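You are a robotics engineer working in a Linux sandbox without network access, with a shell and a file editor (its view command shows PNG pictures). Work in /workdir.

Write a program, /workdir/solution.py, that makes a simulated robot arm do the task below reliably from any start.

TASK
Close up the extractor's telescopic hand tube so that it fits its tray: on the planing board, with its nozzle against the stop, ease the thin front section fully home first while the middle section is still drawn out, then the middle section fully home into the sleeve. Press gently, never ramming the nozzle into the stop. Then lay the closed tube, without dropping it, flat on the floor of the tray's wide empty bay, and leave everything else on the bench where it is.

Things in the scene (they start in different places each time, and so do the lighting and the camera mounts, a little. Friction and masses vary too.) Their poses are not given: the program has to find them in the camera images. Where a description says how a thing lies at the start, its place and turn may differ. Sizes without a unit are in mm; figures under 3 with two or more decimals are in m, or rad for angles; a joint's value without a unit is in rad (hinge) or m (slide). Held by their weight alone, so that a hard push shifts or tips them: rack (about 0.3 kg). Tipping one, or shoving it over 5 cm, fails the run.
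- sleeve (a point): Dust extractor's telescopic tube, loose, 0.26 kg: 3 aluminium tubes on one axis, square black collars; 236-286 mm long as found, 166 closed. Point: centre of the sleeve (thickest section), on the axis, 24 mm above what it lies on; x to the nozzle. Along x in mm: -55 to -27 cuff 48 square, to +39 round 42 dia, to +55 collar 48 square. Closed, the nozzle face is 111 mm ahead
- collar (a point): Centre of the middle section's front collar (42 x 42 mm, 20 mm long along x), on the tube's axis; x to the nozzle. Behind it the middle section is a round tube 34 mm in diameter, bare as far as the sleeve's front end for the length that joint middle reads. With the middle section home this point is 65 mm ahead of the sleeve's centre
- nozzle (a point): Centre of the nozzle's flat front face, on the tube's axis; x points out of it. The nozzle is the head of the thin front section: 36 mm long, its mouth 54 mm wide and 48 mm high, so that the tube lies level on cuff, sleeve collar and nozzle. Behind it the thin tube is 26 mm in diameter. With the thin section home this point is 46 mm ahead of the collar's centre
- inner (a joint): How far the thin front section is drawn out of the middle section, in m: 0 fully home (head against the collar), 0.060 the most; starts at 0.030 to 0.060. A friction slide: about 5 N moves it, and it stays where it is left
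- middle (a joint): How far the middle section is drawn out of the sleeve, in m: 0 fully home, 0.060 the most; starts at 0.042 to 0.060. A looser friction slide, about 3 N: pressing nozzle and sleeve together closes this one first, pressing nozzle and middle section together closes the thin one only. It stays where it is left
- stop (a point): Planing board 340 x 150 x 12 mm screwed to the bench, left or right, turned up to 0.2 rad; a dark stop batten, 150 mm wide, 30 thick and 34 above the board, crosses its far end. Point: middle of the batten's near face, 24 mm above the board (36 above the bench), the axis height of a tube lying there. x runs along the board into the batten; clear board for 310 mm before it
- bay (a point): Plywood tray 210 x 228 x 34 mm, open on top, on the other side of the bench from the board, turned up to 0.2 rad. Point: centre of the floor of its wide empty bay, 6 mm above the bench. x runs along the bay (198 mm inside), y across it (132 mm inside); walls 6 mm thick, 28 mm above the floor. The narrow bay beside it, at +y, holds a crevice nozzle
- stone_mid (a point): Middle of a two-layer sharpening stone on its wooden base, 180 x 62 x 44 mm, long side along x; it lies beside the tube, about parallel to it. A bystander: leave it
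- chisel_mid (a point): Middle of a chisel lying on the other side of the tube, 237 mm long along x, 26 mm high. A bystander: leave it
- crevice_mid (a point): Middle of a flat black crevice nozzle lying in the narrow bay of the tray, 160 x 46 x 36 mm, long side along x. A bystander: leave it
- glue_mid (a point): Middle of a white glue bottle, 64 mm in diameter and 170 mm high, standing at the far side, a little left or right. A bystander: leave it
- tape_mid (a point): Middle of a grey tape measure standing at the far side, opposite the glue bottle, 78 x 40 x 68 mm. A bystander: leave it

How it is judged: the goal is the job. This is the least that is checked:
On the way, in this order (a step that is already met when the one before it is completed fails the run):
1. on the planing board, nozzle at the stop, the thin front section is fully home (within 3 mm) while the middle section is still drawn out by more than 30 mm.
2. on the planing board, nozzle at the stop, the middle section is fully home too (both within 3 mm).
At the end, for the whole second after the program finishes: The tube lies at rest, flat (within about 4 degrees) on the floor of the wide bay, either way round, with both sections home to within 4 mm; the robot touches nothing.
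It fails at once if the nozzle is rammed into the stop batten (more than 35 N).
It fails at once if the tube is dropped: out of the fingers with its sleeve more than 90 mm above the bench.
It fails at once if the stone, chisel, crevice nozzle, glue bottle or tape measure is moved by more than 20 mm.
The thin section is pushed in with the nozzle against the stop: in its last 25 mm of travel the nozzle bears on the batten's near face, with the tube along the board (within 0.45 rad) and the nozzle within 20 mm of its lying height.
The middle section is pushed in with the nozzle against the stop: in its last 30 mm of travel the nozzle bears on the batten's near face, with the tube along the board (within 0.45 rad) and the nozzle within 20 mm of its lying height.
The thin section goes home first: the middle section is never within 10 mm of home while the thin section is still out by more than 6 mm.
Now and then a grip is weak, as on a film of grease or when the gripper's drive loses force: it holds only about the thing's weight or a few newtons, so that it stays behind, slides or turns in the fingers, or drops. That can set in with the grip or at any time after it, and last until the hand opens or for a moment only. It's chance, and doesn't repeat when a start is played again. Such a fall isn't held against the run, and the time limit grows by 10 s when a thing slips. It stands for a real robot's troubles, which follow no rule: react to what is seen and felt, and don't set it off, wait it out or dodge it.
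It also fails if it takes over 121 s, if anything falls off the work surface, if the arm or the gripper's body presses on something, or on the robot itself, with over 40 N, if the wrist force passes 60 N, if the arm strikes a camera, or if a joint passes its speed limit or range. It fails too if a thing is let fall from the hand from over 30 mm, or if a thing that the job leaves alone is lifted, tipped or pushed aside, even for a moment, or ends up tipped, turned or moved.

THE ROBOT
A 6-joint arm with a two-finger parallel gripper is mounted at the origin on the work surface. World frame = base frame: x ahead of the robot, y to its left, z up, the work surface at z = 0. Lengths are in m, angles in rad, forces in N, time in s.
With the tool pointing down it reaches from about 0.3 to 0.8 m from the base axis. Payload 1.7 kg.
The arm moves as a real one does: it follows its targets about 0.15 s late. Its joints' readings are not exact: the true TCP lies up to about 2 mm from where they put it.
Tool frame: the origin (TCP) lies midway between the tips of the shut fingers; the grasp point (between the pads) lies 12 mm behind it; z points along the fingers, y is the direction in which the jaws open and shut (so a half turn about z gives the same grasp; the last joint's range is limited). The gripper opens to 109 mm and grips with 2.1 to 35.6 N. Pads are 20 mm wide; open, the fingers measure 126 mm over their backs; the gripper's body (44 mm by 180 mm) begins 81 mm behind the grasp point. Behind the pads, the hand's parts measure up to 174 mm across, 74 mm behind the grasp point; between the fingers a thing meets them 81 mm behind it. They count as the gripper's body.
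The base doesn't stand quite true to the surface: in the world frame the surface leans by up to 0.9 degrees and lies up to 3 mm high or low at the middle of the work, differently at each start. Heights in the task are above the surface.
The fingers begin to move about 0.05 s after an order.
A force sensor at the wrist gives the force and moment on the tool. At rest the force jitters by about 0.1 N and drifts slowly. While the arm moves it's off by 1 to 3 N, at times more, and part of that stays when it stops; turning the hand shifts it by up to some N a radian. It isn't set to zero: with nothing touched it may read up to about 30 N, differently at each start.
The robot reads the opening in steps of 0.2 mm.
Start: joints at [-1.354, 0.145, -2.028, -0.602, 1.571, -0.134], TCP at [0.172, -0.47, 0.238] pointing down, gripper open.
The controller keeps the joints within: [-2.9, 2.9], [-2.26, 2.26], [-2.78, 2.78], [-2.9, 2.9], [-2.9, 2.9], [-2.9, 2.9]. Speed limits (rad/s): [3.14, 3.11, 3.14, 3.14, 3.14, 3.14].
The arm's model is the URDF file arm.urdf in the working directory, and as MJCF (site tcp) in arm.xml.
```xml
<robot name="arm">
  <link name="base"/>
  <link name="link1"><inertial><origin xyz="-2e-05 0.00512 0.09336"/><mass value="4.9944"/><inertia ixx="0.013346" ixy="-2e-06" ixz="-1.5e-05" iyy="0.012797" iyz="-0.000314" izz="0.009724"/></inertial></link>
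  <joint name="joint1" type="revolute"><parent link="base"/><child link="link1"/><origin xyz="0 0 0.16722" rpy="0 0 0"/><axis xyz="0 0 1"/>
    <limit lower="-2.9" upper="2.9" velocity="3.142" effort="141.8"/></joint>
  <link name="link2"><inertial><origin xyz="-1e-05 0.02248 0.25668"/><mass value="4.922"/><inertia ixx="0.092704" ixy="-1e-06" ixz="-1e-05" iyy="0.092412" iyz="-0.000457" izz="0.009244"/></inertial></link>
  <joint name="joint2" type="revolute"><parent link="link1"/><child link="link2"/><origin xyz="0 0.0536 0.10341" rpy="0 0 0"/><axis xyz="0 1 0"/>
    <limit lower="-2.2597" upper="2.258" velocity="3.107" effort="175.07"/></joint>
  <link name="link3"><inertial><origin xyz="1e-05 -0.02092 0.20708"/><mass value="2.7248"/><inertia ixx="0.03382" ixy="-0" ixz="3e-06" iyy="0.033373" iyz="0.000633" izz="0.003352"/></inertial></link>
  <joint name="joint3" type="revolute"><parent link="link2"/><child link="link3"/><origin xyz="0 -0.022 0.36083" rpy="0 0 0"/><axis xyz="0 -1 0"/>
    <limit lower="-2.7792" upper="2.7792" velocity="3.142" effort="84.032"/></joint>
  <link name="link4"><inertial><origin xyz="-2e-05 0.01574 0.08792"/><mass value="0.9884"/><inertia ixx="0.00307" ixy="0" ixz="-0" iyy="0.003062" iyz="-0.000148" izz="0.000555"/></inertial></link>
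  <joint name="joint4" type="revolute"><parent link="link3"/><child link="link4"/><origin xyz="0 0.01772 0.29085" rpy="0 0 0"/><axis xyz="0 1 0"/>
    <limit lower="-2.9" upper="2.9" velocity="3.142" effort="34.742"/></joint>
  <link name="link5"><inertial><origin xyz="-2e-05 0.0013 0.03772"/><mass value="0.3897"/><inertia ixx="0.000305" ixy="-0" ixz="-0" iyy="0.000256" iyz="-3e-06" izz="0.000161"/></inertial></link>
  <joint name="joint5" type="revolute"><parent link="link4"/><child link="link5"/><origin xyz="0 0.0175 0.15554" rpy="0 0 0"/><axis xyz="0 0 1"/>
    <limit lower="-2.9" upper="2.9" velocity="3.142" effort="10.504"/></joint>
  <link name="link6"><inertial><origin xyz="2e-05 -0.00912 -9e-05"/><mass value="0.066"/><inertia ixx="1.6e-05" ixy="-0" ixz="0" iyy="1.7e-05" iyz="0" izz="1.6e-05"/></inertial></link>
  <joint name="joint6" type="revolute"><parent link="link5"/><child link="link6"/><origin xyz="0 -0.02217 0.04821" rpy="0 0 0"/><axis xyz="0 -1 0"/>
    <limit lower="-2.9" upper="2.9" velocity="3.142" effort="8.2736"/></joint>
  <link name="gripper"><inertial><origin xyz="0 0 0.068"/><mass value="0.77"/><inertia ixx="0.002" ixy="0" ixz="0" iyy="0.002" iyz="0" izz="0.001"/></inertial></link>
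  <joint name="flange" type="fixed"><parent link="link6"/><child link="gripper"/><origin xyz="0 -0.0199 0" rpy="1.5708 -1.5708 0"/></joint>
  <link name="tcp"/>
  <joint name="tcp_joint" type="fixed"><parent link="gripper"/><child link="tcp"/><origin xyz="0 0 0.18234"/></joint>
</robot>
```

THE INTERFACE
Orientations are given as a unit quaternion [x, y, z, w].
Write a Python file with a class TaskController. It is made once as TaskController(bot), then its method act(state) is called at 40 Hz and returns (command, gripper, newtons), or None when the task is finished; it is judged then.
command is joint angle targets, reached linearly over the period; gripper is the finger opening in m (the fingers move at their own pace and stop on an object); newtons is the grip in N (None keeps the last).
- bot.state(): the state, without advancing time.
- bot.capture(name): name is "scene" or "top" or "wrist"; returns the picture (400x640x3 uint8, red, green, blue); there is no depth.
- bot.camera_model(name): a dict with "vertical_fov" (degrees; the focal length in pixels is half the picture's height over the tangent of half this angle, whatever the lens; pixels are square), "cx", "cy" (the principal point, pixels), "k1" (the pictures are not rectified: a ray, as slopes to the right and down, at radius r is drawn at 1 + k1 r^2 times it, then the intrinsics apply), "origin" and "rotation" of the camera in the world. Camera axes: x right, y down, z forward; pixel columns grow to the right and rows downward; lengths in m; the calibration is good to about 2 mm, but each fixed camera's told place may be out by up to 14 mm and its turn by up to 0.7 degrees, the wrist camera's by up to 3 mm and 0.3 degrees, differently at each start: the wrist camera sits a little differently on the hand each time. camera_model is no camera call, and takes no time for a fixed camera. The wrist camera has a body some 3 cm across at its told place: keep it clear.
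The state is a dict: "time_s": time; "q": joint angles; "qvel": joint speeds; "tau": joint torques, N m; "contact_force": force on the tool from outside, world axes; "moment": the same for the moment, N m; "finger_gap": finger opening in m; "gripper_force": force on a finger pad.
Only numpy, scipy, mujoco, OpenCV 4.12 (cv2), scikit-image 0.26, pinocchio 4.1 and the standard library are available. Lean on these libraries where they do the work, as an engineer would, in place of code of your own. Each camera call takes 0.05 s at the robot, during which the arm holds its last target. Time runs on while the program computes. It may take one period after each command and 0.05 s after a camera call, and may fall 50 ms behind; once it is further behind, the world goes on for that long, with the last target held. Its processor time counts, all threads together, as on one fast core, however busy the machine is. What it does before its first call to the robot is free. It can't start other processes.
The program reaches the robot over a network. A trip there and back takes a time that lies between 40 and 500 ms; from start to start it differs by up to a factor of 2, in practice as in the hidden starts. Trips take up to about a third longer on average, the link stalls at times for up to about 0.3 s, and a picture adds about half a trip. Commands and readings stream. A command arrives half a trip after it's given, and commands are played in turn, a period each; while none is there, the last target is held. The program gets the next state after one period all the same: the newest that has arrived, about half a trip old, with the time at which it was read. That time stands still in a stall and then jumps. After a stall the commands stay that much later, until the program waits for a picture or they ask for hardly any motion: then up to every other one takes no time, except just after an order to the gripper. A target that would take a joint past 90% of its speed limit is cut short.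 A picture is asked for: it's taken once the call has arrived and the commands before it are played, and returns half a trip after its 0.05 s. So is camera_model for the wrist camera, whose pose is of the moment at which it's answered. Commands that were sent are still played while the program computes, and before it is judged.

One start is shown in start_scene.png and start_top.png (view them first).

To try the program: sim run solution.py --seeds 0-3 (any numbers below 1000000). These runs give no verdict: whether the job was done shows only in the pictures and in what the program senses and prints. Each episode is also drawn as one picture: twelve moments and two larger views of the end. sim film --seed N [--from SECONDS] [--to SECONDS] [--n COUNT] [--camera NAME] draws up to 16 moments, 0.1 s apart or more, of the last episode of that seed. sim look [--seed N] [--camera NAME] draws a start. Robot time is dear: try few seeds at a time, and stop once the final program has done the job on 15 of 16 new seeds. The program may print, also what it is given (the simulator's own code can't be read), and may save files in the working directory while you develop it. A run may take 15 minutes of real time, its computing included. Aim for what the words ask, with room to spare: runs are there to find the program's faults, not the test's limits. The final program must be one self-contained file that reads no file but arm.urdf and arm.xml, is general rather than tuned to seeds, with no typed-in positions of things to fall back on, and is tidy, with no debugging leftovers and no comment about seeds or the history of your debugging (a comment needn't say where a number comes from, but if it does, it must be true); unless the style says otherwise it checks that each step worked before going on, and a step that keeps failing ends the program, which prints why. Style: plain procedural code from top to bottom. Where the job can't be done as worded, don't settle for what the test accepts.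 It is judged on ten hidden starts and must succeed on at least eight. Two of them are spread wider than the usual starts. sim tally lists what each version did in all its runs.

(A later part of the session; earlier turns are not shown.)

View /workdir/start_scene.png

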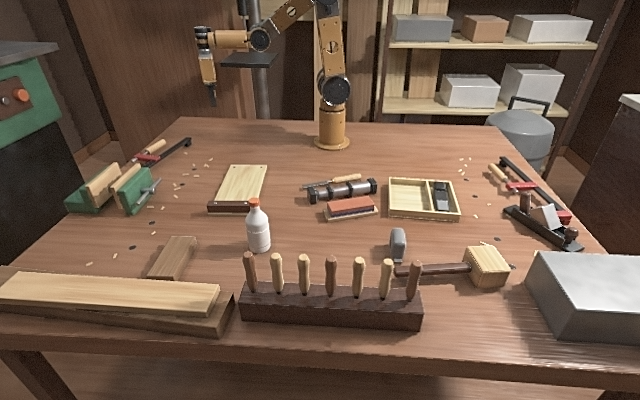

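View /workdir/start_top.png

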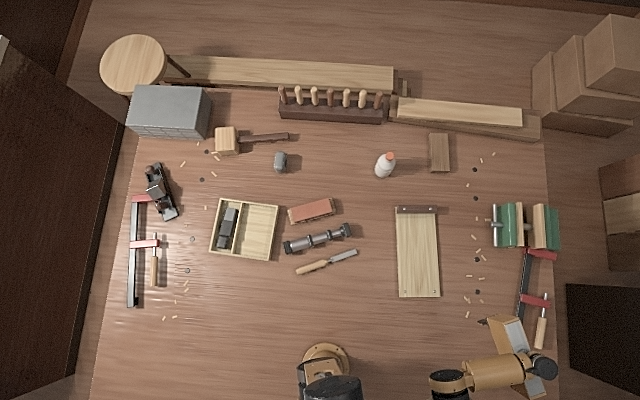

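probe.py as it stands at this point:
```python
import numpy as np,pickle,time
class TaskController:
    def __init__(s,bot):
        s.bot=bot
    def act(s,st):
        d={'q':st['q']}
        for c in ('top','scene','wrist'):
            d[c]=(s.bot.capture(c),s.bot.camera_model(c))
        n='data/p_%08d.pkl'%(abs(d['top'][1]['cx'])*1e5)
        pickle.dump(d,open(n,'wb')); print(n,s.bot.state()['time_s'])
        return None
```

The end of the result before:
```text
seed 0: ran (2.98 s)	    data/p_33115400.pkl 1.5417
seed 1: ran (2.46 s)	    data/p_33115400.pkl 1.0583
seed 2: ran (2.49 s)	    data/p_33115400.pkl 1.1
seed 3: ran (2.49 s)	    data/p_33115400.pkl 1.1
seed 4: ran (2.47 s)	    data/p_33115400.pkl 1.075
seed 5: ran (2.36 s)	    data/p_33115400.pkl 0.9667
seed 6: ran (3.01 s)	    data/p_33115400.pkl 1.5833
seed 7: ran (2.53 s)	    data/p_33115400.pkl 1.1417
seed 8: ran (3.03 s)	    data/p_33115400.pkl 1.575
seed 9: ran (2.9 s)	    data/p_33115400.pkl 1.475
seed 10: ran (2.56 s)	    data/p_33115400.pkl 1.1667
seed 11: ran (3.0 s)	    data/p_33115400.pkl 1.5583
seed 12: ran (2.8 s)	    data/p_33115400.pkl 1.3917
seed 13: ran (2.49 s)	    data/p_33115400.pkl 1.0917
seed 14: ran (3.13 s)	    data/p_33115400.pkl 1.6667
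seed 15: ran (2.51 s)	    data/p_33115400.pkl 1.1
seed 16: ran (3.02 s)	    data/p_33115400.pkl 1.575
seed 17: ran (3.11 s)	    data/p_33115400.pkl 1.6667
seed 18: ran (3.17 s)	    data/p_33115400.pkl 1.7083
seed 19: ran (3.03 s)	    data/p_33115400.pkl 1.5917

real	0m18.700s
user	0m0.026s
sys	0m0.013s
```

```bash
cd /workdir; rm data/p_*; sed -i "s/abs(d\['top'\]\[1\]\['cx'\])\*1e5/abs(d['top'][1]['origin'][0])*1e8/; s/for c in ('top','scene','wrist')/for c in ('top',)/" probe.py
sim run probe.py --seeds 0-15 | grep -E "^seed|data/" | paste - - | tee data/idx.txt
awk '{s=$2; sub(":","",s); system("mv "$6" data/s"s".pkl")}' data/idx.txt; ls data
cat > dev0.py <<'E'
import pickle,numpy as np,cv2
from scipy.spatial.transform import Rotation as Ro
def proj(m,P):
    R=Ro.from_quat(m['rotation']).as_matrix(); c=(P-m['origin'])@R
    s=c[...,:2]/c[...,2:]; s=s*(1+m['k1']*(s**2).sum(-1,keepdims=True))
    return s*200/np.tan(np.radians(m['vertical_fov'])/2)+[m['cx'],m['cy']]
out=[]
for s in range(16):
    im,m=pickle.load(open(f'data/s{s}.pkl','rb'))['top']
    X,Y=np.meshgrid(np.arange(0.9,0.1,-0.0025),np.arange(0.65,-0.65,-0.0025),indexing='ij')
    uv=proj(m,np.stack([X,Y,X*0+.025],-1)).astype('f4')
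    out.append(cv2.remap(im,uv[...,0],uv[...,1],cv2.INTER_CUBIC)[...,::-1])
cv2.imwrite('m.png',np.vstack([np.hstack(out[i*4:i*4+4]) for i in range(4)]))
E
python3 dev0.py
```

View /workdir/m.png

```text
seed 0: ran (1.77 s)	    data/p_37210020.pkl 0.3167
seed 1: ran (1.62 s)	    data/p_35948726.pkl 0.2333
seed 2: ran (1.62 s)	    data/p_35959294.pkl 0.225
seed 3: ran (1.62 s)	    data/p_35670185.pkl 0.2333
seed 4: ran (1.63 s)	    data/p_35780700.pkl 0.225
seed 5: ran (1.59 s)	    data/p_35882731.pkl 0.2167
seed 6: ran (1.73 s)	    data/p_39510652.pkl 0.3083
seed 7: ran (1.63 s)	    data/p_33074188.pkl 0.2333
seed 8: ran (1.78 s)	    data/p_38667133.pkl 0.325
seed 9: ran (1.73 s)	    data/p_37630922.pkl 0.3083
seed 10: ran (1.65 s)	    data/p_39847513.pkl 0.2583
seed 11: ran (1.77 s)	    data/p_34399906.pkl 0.3167
seed 12: ran (1.7 s)	    data/p_35201489.pkl 0.2833
seed 13: ran (1.63 s)	    data/p_39342139.pkl 0.2417
seed 14: ran (1.82 s)	    data/p_37011441.pkl 0.3667
seed 15: ran (1.64 s)	    data/p_35706835.pkl 0.2417
idx.txt
look_top_10.png
look_top_11.png
look_top_12.png
look_top_13.png
look_top_14.png
look_top_15.png
look_top_4.png
look_top_5.png
look_top_6.png
look_top_7.png
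look_top_8.png
look_top_9.png
s0.pkl
s1.pkl
s10.pkl
s11.pkl
s12.pkl
s13.pkl
s14.pkl
s15.pkl
s2.pkl
s3.pkl
s4.pkl
s5.pkl
s6.pkl
s7.pkl
s8.pkl
s9.pkl
```

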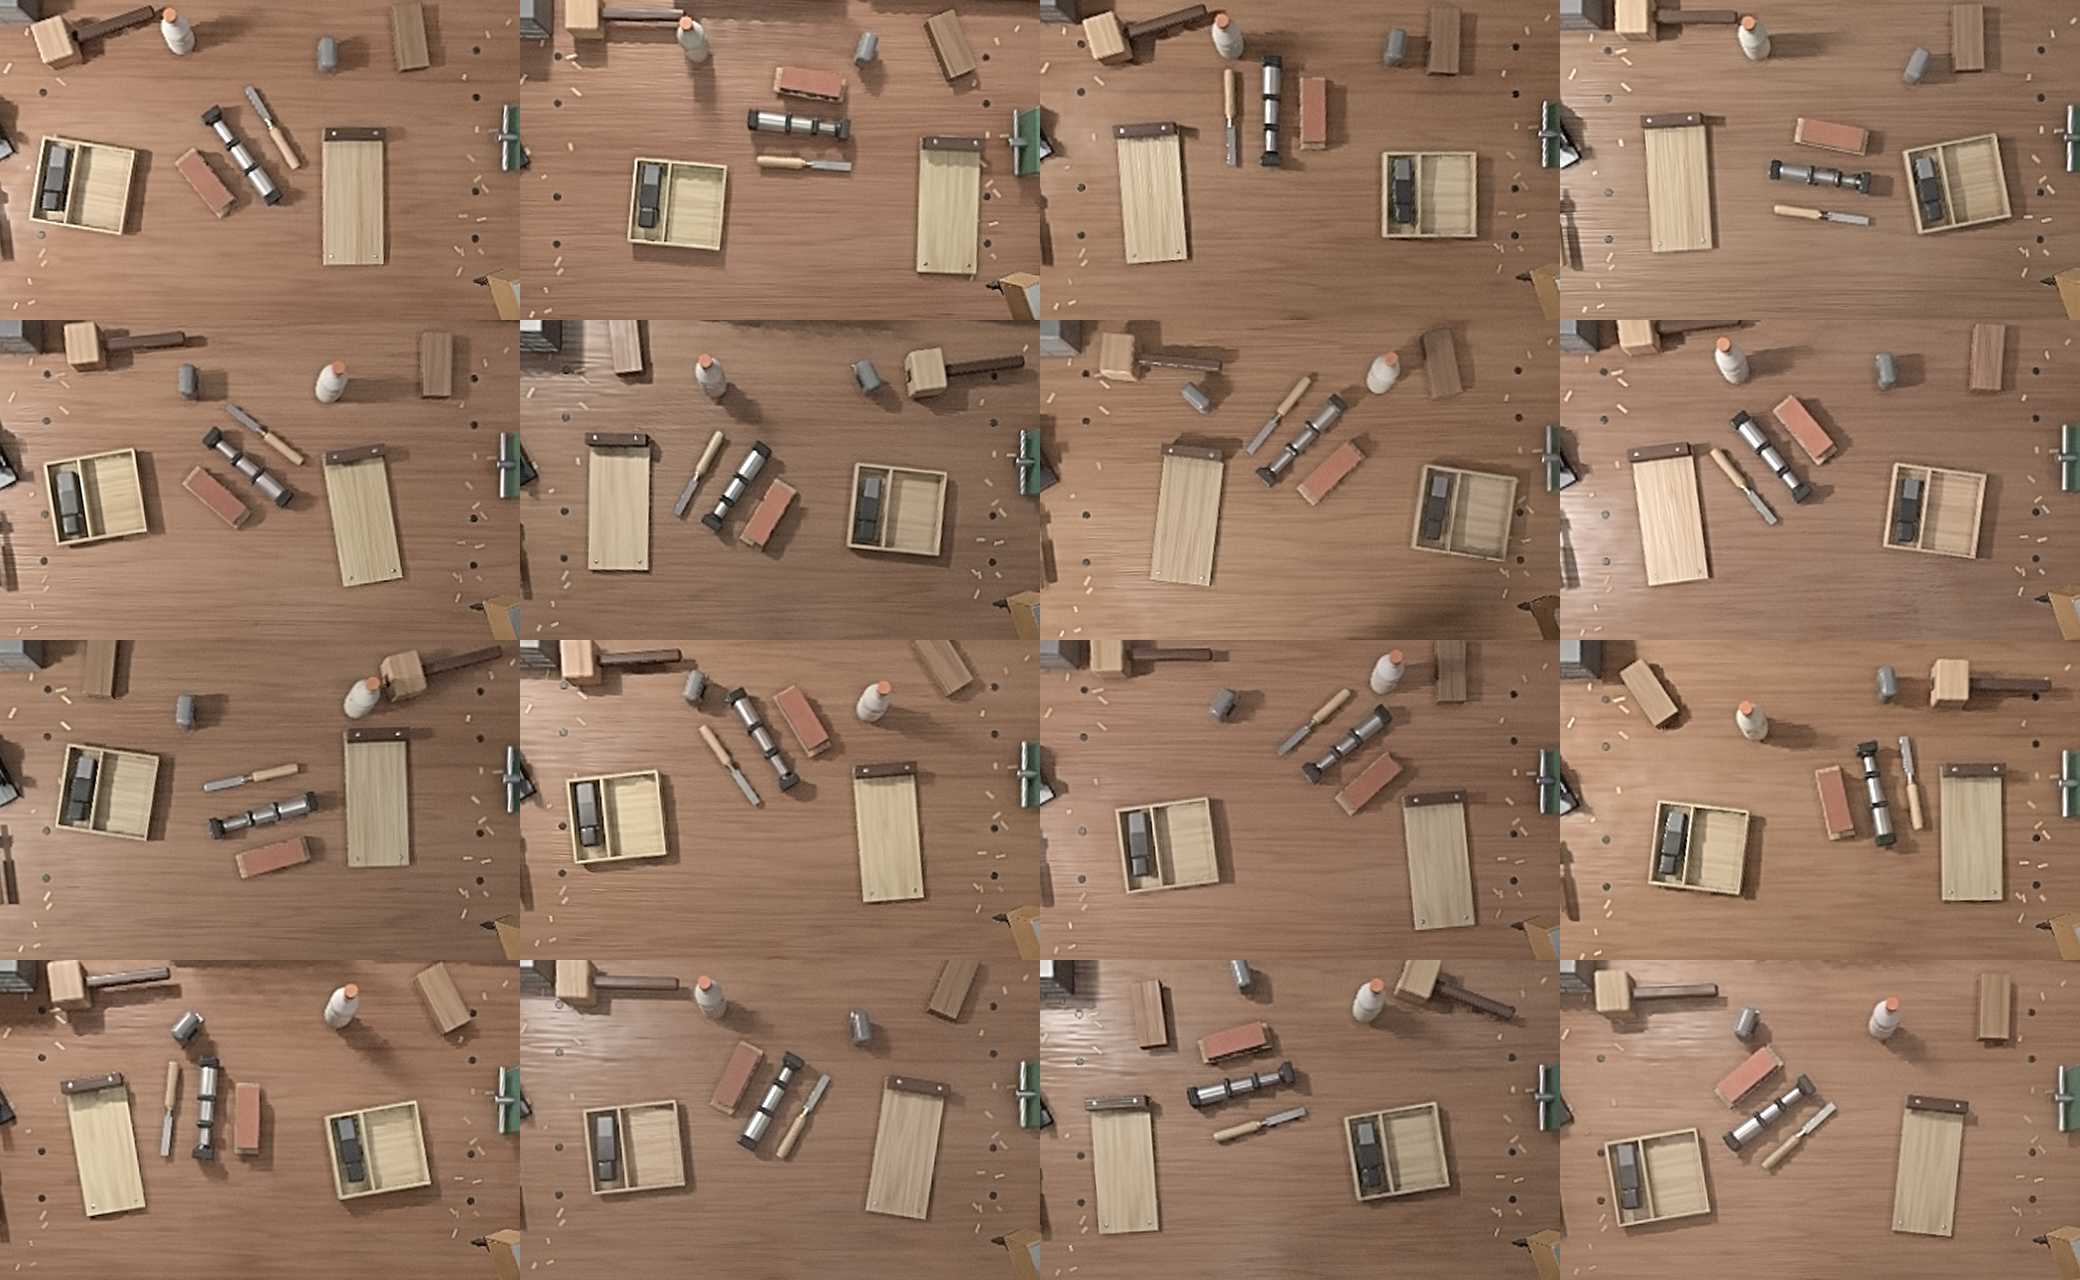

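```bash
cd /workdir; cat >> dev0.py <<'E'
rows=[]
for s in (0,6,13,14):
    im=out[s].astype('f4'); b,g,r=cv2.split(cv2.GaussianBlur(im,(0,0),.7)); S=b+g+r+15
    f1=np.clip((r-b)/S*1200,0,255); f2=np.clip((2*g-r-b)/S*2000+128,0,255)
    rows.append(np.hstack([im,cv2.merge([f1]*3),cv2.merge([f2]*3)]))
cv2.imwrite('m.png',cv2.resize(np.vstack(rows),None,fx=1.25,fy=1.25).astype('u1'))
E
python3 dev0.py
```

View /workdir/m.png

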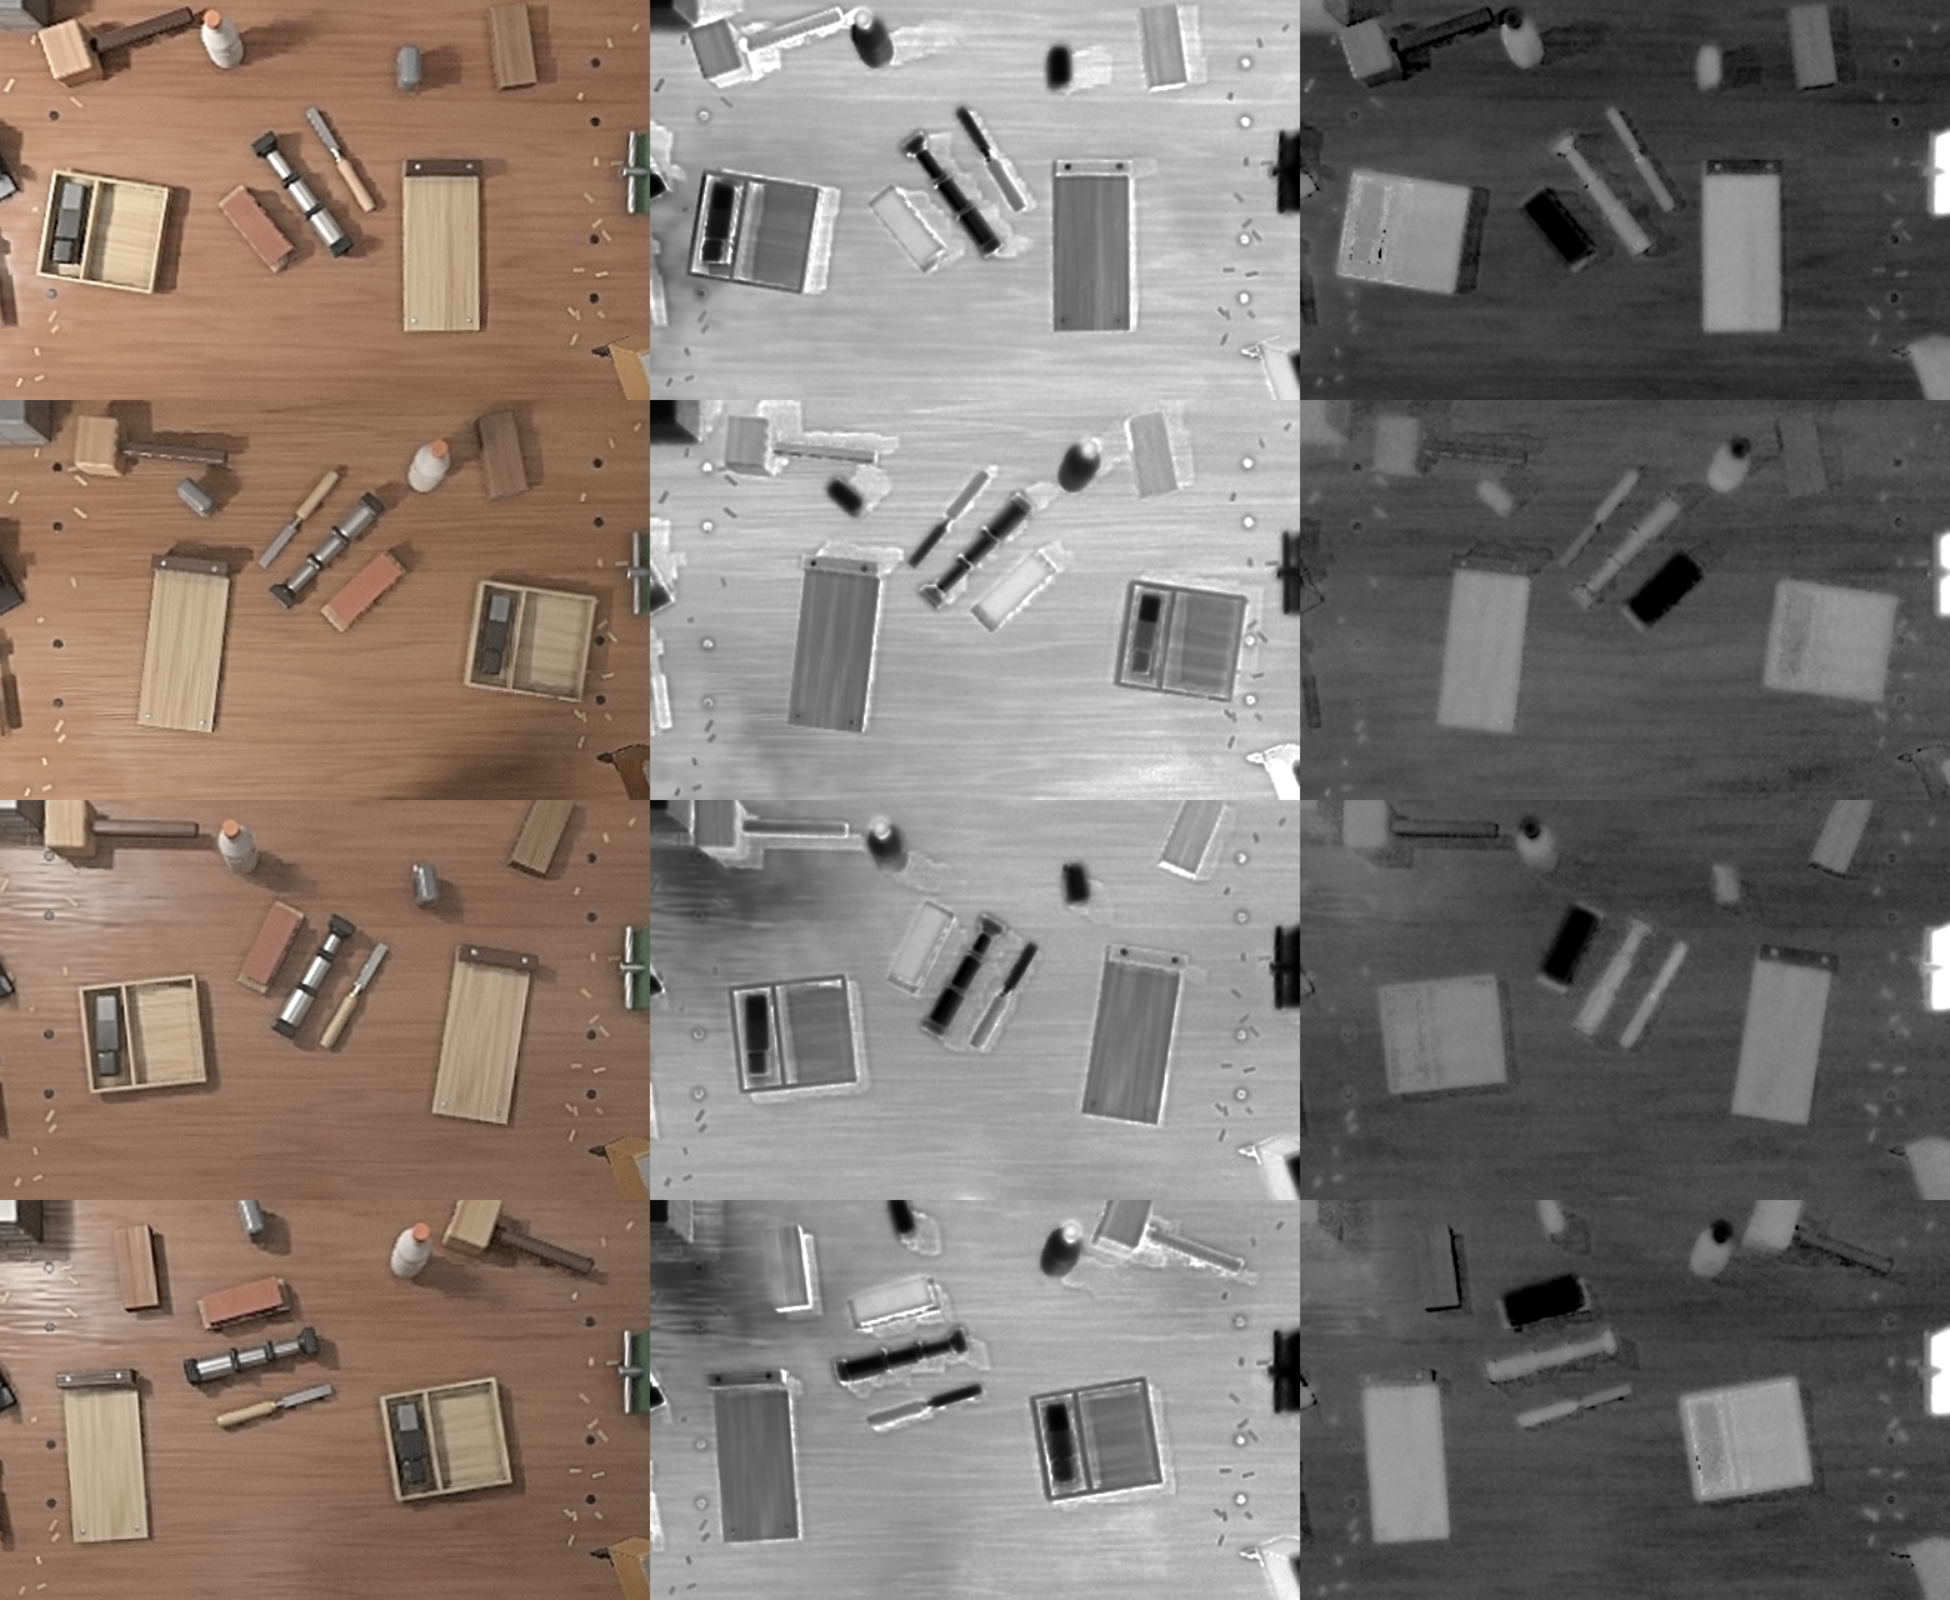

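```bash
cd /workdir; cat > vis.py <<'E'
import cv2
import numpy as np
from scipy.spatial.transform import Rotation
cv2.setNumThreads(1)

def project(cam, points):
    local = (points - cam["origin"]) @ Rotation.from_quat(cam["rotation"]).as_matrix()
    slope = local[..., :2] / np.maximum(local[..., 2:], 0.01)
    slope = slope * (1 + cam["k1"] * (slope ** 2).sum(-1, keepdims=True))
    focal = 200 / np.tan(np.radians(cam["vertical_fov"]) / 2)
    return slope * focal + [cam["cx"], cam["cy"]]

def colour_cues(image):
    r, g, b = cv2.split(cv2.GaussianBlur(image.astype(np.float32), (0, 0), 0.7))
    total = r + g + b + 15
    return cv2.merge([np.log(total), (r - b) / total, (2 * g - r - b) / total])

LIGHT, WARM, PALE = 0,1,2
def sample(cues, pixels):
    pixels = pixels.astype(np.float32)
    return cv2.remap(cues, pixels[..., 0], pixels[..., 1], cv2.INTER_LINEAR, borderMode=cv2.BORDER_REPLICATE)

def sweep(cues, cam, centre, reach, cell, headings, score):
    n, pad = int(reach / cell), int(0.25 / cell)
    ticks = np.arange(-n - pad, n + pad + 1) * cell
    u, v = np.meshgrid(ticks, ticks)
    plan = sample(cues, project(cam, np.stack([u, v, 0 * u], -1) + centre))
    best = (-np.inf,)
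    for heading in headings:
        turn = cv2.getRotationMatrix2D((n + pad, n + pad), np.degrees(heading), 1)
        turned = cv2.warpAffine(plan, turn, u.shape, borderMode=cv2.BORDER_REPLICATE)
        sums = [cv2.integral(c, sdepth=cv2.CV_32F) for c in cv2.split(turned)]
        def band(cue, x0, x1, y0, y1):
            a, b, c, d = (pad + int(round(t / 1000 / cell + 0.5)) for t in (x0, x1, y0, y1))
            s, w = sums[cue], 2 * n + 1
            return (s[d:d + w, b:b + w] - s[c:c + w, b:b + w] - s[d:d + w, a:a + w] + s[c:c + w, a:a + w]) / ((b - a) * (d - c))
        scores = score(band)
        row, col = np.unravel_index(scores.argmax(), scores.shape)
        if scores[row, col] > best[0]:
            c,s=np.cos(heading),np.sin(heading)
            x,y=(col-n)*cell,(row-n)*cell
            best = (scores[row, col], centre + [c*x-s*y, s*x+c*y, 0], heading)
    return best

def panel_score(band, x0, x1, y0, y1):
    w = 16
    steps = [band(PALE, x0, x0 + w, y0, y1) - band(PALE, x0 - w, x0, y0, y1),
             band(PALE, x1 - w, x1, y0, y1) - band(PALE, x1, x1 + w, y0, y1),
             band(PALE, x0, x1, y0, y0 + w) - band(PALE, x0, x1, y0 - w, y0),
             band(PALE, x0, x1, y1 - w, y1) - band(PALE, x0, x1, y1, y1 + w)]
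    return np.min(steps, 0) + np.mean(steps, 0)
def board_score(band): return panel_score(band,-155,155,-75,75)
def tray_score(band): return panel_score(band,-105,105,-114,114)
E
cat > dev1.py <<'E'
import pickle,time
from vis import *
out=[]
def tube_score(band):
    metal=band(LIGHT,-23,35,-14,14)
    cuff=metal-band(LIGHT,-53,-30,-18,18)
    ring=np.minimum(metal,band(LIGHT,60,90,-12,12))-band(LIGHT,41,53,-18,18)
    grey=np.minimum(band(WARM,-27,140,28,44),band(WARM,-27,140,-44,-28))-band(WARM,-27,140,-12,12)
    return np.minimum(np.minimum(cuff,ring),8*grey)+0.3*(cuff+ring+8*grey)
for s in range(16):
    im,m=pickle.load(open(f'data/s{s}.pkl','rb'))['top']
    cu=colour_cues(im); t=time.time()
    b=sweep(cu,m,np.array([.5,0,.012]),.6,.004,np.arange(-.45,.46,.05),board_score)
    tr=sweep(cu,m,np.array([.5,0,.025]),.6,.004,np.arange(-.45,.46,.05),tray_score)
    tu=sweep(cu,m,np.array([.5,0,.035]),.55,.004,np.arange(-np.pi,np.pi,.1),tube_score)
    print(s,*[f'{x[0]:.3f} {x[1].round(3)} {x[2]:.2f} |' for x in (b,tr,tu)],round(time.time()-t,2))
    im=im[...,::-1].copy()
    for (sc,p,h),(x0,x1,y) in zip((b,tr,tu),((-.155,.155,.075),(-.105,.105,.114),(-.055,.055,.024))):
        P=np.array([[x0,-y,0],[x1,-y,0],[x1+.03,0,0],[x1,y,0],[x0,y,0]])@Rotation.from_euler('z',h).as_matrix().T+p
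        cv2.polylines(im,[project(m,P).round().astype('i4')],True,(0,255,0))
    out.append(im[100:340,130:530])
cv2.imwrite('m.png',np.vstack([np.hstack(out[i*4:i*4+4]) for i in range(4)]))
E
python3 dev1.py
```

View /workdir/m.png

```text
0 0.057 [ 0.396 -0.236  0.012] -0.00 | 0.049 [0.438 0.446 0.025] -0.15 | 1.879 [ 0.439 -0.007  0.035] 0.66 | 0.32
1 0.070 [ 0.375 -0.426  0.012] -0.05 | 0.081 [0.389 0.256 0.025] -0.10 | 1.649 [0.602 0.027 0.035] -1.74 | 0.31
2 0.048 [0.405 0.376 0.012] 0.05 | 0.054 [ 0.416 -0.324  0.025] -0.00 | 2.069 [0.704 0.076 0.035] -3.14 | 0.32
3 0.041 [0.426 0.357 0.012] 0.05 | 0.044 [ 0.443 -0.342  0.025] 0.20 | 1.217 [0.471 0.066 0.035] -1.74 | 0.31
4 0.066 [ 0.397 -0.258  0.012] 0.15 | 0.065 [0.458 0.41  0.025] 0.15 | 1.580 [ 0.479 -0.03   0.035] 0.86 | 0.32
5 0.046 [0.428 0.408 0.012] -0.00 | 0.044 [ 0.431 -0.291  0.025] -0.10 | 1.756 [0.543 0.072 0.035] 2.56 | 0.31
6 0.035 [0.396 0.288 0.012] -0.10 | 0.030 [ 0.418 -0.408  0.025] -0.15 | 1.096 [ 0.661 -0.065  0.035] 2.36 | 0.33
7 0.044 [0.398 0.381 0.012] 0.15 | 0.042 [ 0.425 -0.284  0.025] -0.15 | 1.756 [0.614 0.175 0.035] -2.44 | 0.34
8 0.054 [ 0.492 -0.296  0.012] -0.00 | 0.054 [0.521 0.381 0.025] -0.15 | 1.318 [ 0.488 -0.087  0.035] 1.86 | 0.35
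9 0.059 [ 0.407 -0.275  0.012] 0.10 | 0.054 [0.459 0.41  0.025] 0.10 | 1.571 [0.721 0.089 0.035] -2.64 | 0.35
10 0.060 [ 0.334 -0.35   0.012] 0.10 | 0.045 [0.389 0.335 0.025] 0.15 | 1.221 [ 0.688 -0.172  0.035] 2.26 | 0.37
11 0.056 [ 0.407 -0.381  0.012] 0.05 | 0.052 [0.381 0.301 0.025] -0.10 | 1.734 [ 0.439 -0.151  0.035] 0.16 | 0.33
12 0.059 [0.425 0.389 0.012] 0.15 | 0.068 [ 0.425 -0.293  0.025] 0.20 | 1.564 [0.603 0.132 0.035] 3.06 | 0.42
13 0.040 [ 0.416 -0.315  0.012] -0.15 | 0.028 [0.435 0.367 0.025] 0.10 | 1.663 [0.482 0.062 0.035] -0.54 | 0.37
14 0.043 [0.374 0.442 0.012] 0.05 | 0.052 [ 0.422 -0.24   0.025] 0.20 | 1.514 [0.567 0.225 0.035] -1.34 | 0.42
15 0.050 [ 0.368 -0.272  0.012] -0.10 | 0.038 [0.357 0.411 0.025] 0.15 | 1.458 [0.472 0.188 0.035] -0.94 | 0.38
```

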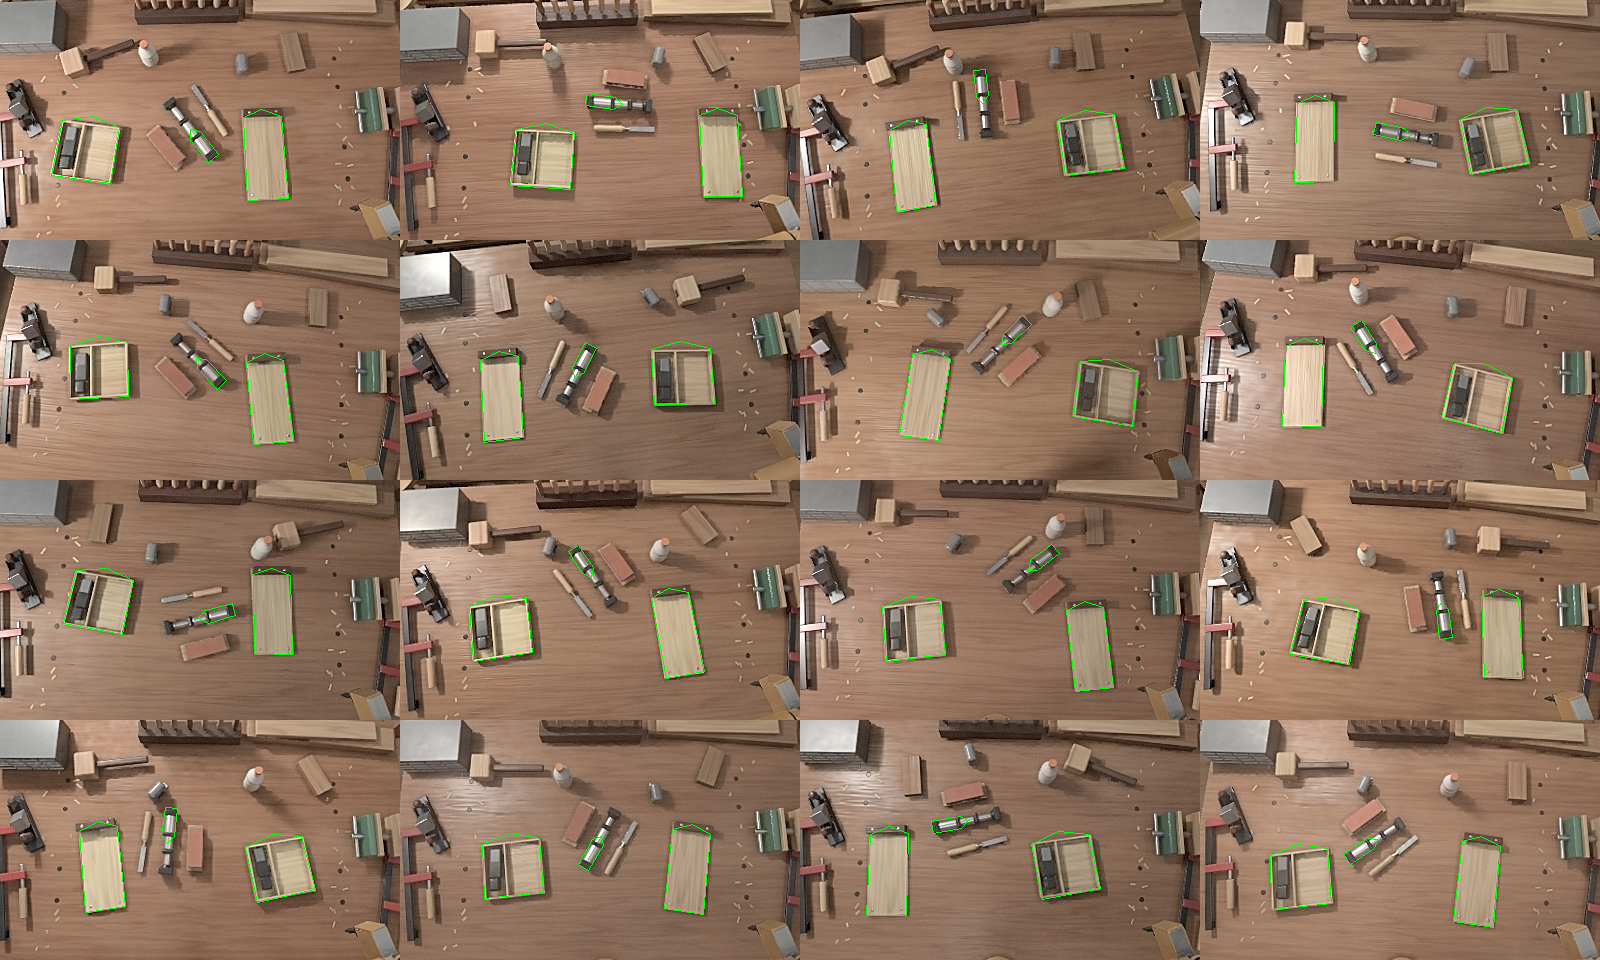

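```bash
cd /workdir; cat >> vis.py <<'E'
def tube_score(band):
    metal=band(LIGHT,-23,35,-14,14)
    cuff=metal-band(LIGHT,-53,-30,-18,18)
    ring=np.minimum(metal,band(LIGHT,60,90,-12,12))-band(LIGHT,41,53,-18,18)
    grey=np.minimum(band(WARM,-27,140,28,44),band(WARM,-27,140,-44,-28))-band(WARM,-27,140,-12,12)
    return np.minimum(np.minimum(cuff,ring),8*grey)+0.3*(cuff+ring+8*grey)
E
cat > kin.py <<'E'
import mujoco
MODEL = mujoco.MjModel.from_xml_path("arm.xml")
DATA = mujoco.MjData(MODEL)
def forward(q):
    DATA.qpos[:] = q
    mujoco.mj_kinematics(MODEL, DATA)
    return DATA.site_xpos[0].copy(), DATA.site_xmat[0].reshape(3, 3).copy()
E
python3 - <<'E'
exec(open('vis.py').read()+open('kin.py').read())
np.set_printoptions(precision=4,suppress=True)
q=[-1.35400556,  0.14559503, -2.02911644, -0.60192929,  1.57079396,-0.13399881]
p,R=forward(q);print(p,R)
print(R.T@([ 0.19784899, -0.52994491,  0.40000355]-p)); print(R.T@Rotation.from_quat([-0.1731719 ,  0.97755318,  0.11810036, -0.02129749]).as_matrix())
for d in ([0,0,0,0,0,.1],[.1,0,0,0,0,0]):
    R=forward(np.add(q,d))[1]; print(np.arctan2(R[1,0],R[0,0]))
R=forward(q)[1]; print(np.arctan2(R[1,0],R[0,0]))
E
```

```text
[ 0.1717 -0.4691  0.2377] [[ 0.3436 -0.9391 -0.0004]
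 [-0.9391 -0.3436  0.0019]
 [-0.002  -0.0003 -1.    ]]
[ 0.0658 -0.0037 -0.1625]
[[-0.     -0.9717 -0.2364]
 [ 1.     -0.0003  0.001 ]
 [-0.001  -0.2364  0.9717]]
-1.3200103562194605
-1.120010162059923
-1.2200101620599233
```

```bash
cd /workdir; cat >> kin.py <<'E'
def hand_rotation(yaw, pitch=0.0):
    return Rotation.from_euler("ZYX", [yaw, pitch, np.pi]).as_matrix()
def inverse(pose, q):
    q = np.array(q, float)
    goal = hand_rotation(pose[3])
    jac = np.zeros((6, 6))
    for _ in range(60):
        p, R = forward(q)
        error = np.r_[pose[:3] - p, cv2.Rodrigues(goal @ R.T)[0].ravel()]
        if np.abs(error).max() < 2e-5:
            return q
        mujoco.mj_comPos(MODEL, DATA)
        mujoco.mj_jacSite(MODEL, DATA, jac[:3], jac[3:], 0)
        step = jac.T @ np.linalg.solve(jac @ jac.T + 1e-5 * np.eye(6), error)
        q += step / max(1, np.abs(step).max() / 0.3)
    raise RuntimeError('ik')
E
cat vis.py kin.py > probe.py; cat >> probe.py <<'E'
import pickle
class TaskController:
    def __init__(s,bot):
        s.bot=bot; s.g=None
    def act(s,st):
        s.st=st
        if s.g is None: s.q=st['q'].copy(); s.g=s.run(); s.gap=.109
        try: next(s.g)
        except StopIteration: return None
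        return s.q,s.gap,20
    def go(s,x,y,z,yaw):
        az=np.arctan2(y,x)-.13
        yaw=az+(yaw-az+np.pi)%(2*np.pi)-np.pi
        q=inverse(np.array([x,y,z,yaw]),[az,.3,-1.8,-.5,1.57,az-yaw]); q0=s.q
        n=int(40*(0.5+np.abs(q-q0).max()/1.3))
        for t in np.arange(1,n+1)/n:
            s.q=q0+(q-q0)*(10*t**3-15*t**4+6*t**5); yield
        for _ in range(14): yield
    def snap(s,name):
        s.d[name]=(s.bot.capture('wrist'),s.bot.camera_model('wrist'),s.bot.state(),s.q)
    def run(s):
        im,m=s.bot.capture('top'),s.bot.camera_model('top'); cu=colour_cues(im)
        b=sweep(cu,m,np.array([.5,0,.012]),.6,.004,np.arange(-.45,.46,.05),board_score)
        tr=sweep(cu,m,np.array([.5,0,.025]),.6,.004,np.arange(-.45,.46,.05),tray_score)
        tu=sweep(cu,m,np.array([.5,0,.035]),.55,.004,np.arange(-np.pi,np.pi,.1),tube_score)
        s.d=dict(top=(im,m),b=b,tr=tr,tu=tu)
        order=['b','tu','tr'] if b[1][1]<0 else ['tr','tu','b']
        for o in order:
            _,p,h=s.d[o]; e=np.array([np.cos(h),np.sin(h),0])
            if o=='tu':
                p=p+.075*e
                if np.cos(h)<0: h+=np.pi
            if o=='b': p=p+.03*e
            e=np.array([np.cos(h),np.sin(h),0]); n=np.array([-e[1],e[0],0])
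            for k,sg in enumerate((-1,1)):
                P=p+.02*e+sg*.06*n
                yield from s.go(P[0],P[1],.26,h); s.snap(o+str(k))
            if o=='tu':
                yield from s.go(p[0],p[1],.24,h); s.snap('tu2')
        for g in (.07,.034,0):
            s.gap=g
            for _ in range(50): yield
            s.snap('g%g'%g); s.d['sc%g'%g]=s.bot.capture('scene')
        n='data/w_%08d.pkl'%(m['origin'][0]*1e8); pickle.dump(s.d,open(n,'wb')); print(n)
E
for s in 2 6 13 14; do f=$(sim run probe.py --seeds $s | tee /dev/stderr | grep -o 'data/w_.*'); mv $f data/w$s.pkl; done
python3 -c "
import pickle,cv2,numpy as np
R=[]
for s in (2,6,13,14):
    d=pickle.load(open(f'data/w{s}.pkl','rb')); R.append(np.hstack([d[k][0] for k in ('b0','tu2','tr1')]))
R.append(np.hstack([d[k][0] for k in ('g0.07','g0.034','g0')]))
cv2.imwrite('m.png',np.vstack(R)[...,::-1])"
```

View /workdir/m.png

```text
seed 14: ran (25.71 s, 0.4 s of it while the program computed)
  peaks (forces smoothed over 0.04 s; joint_speed as a share of its limit): {'wrist_N': 1.33, 'joint_speed': 0.59}
  printed:
    data/w_37011441.pkl
seed 14 drawn, picture: /workdir/pics/film_41_14.png
1 run
```

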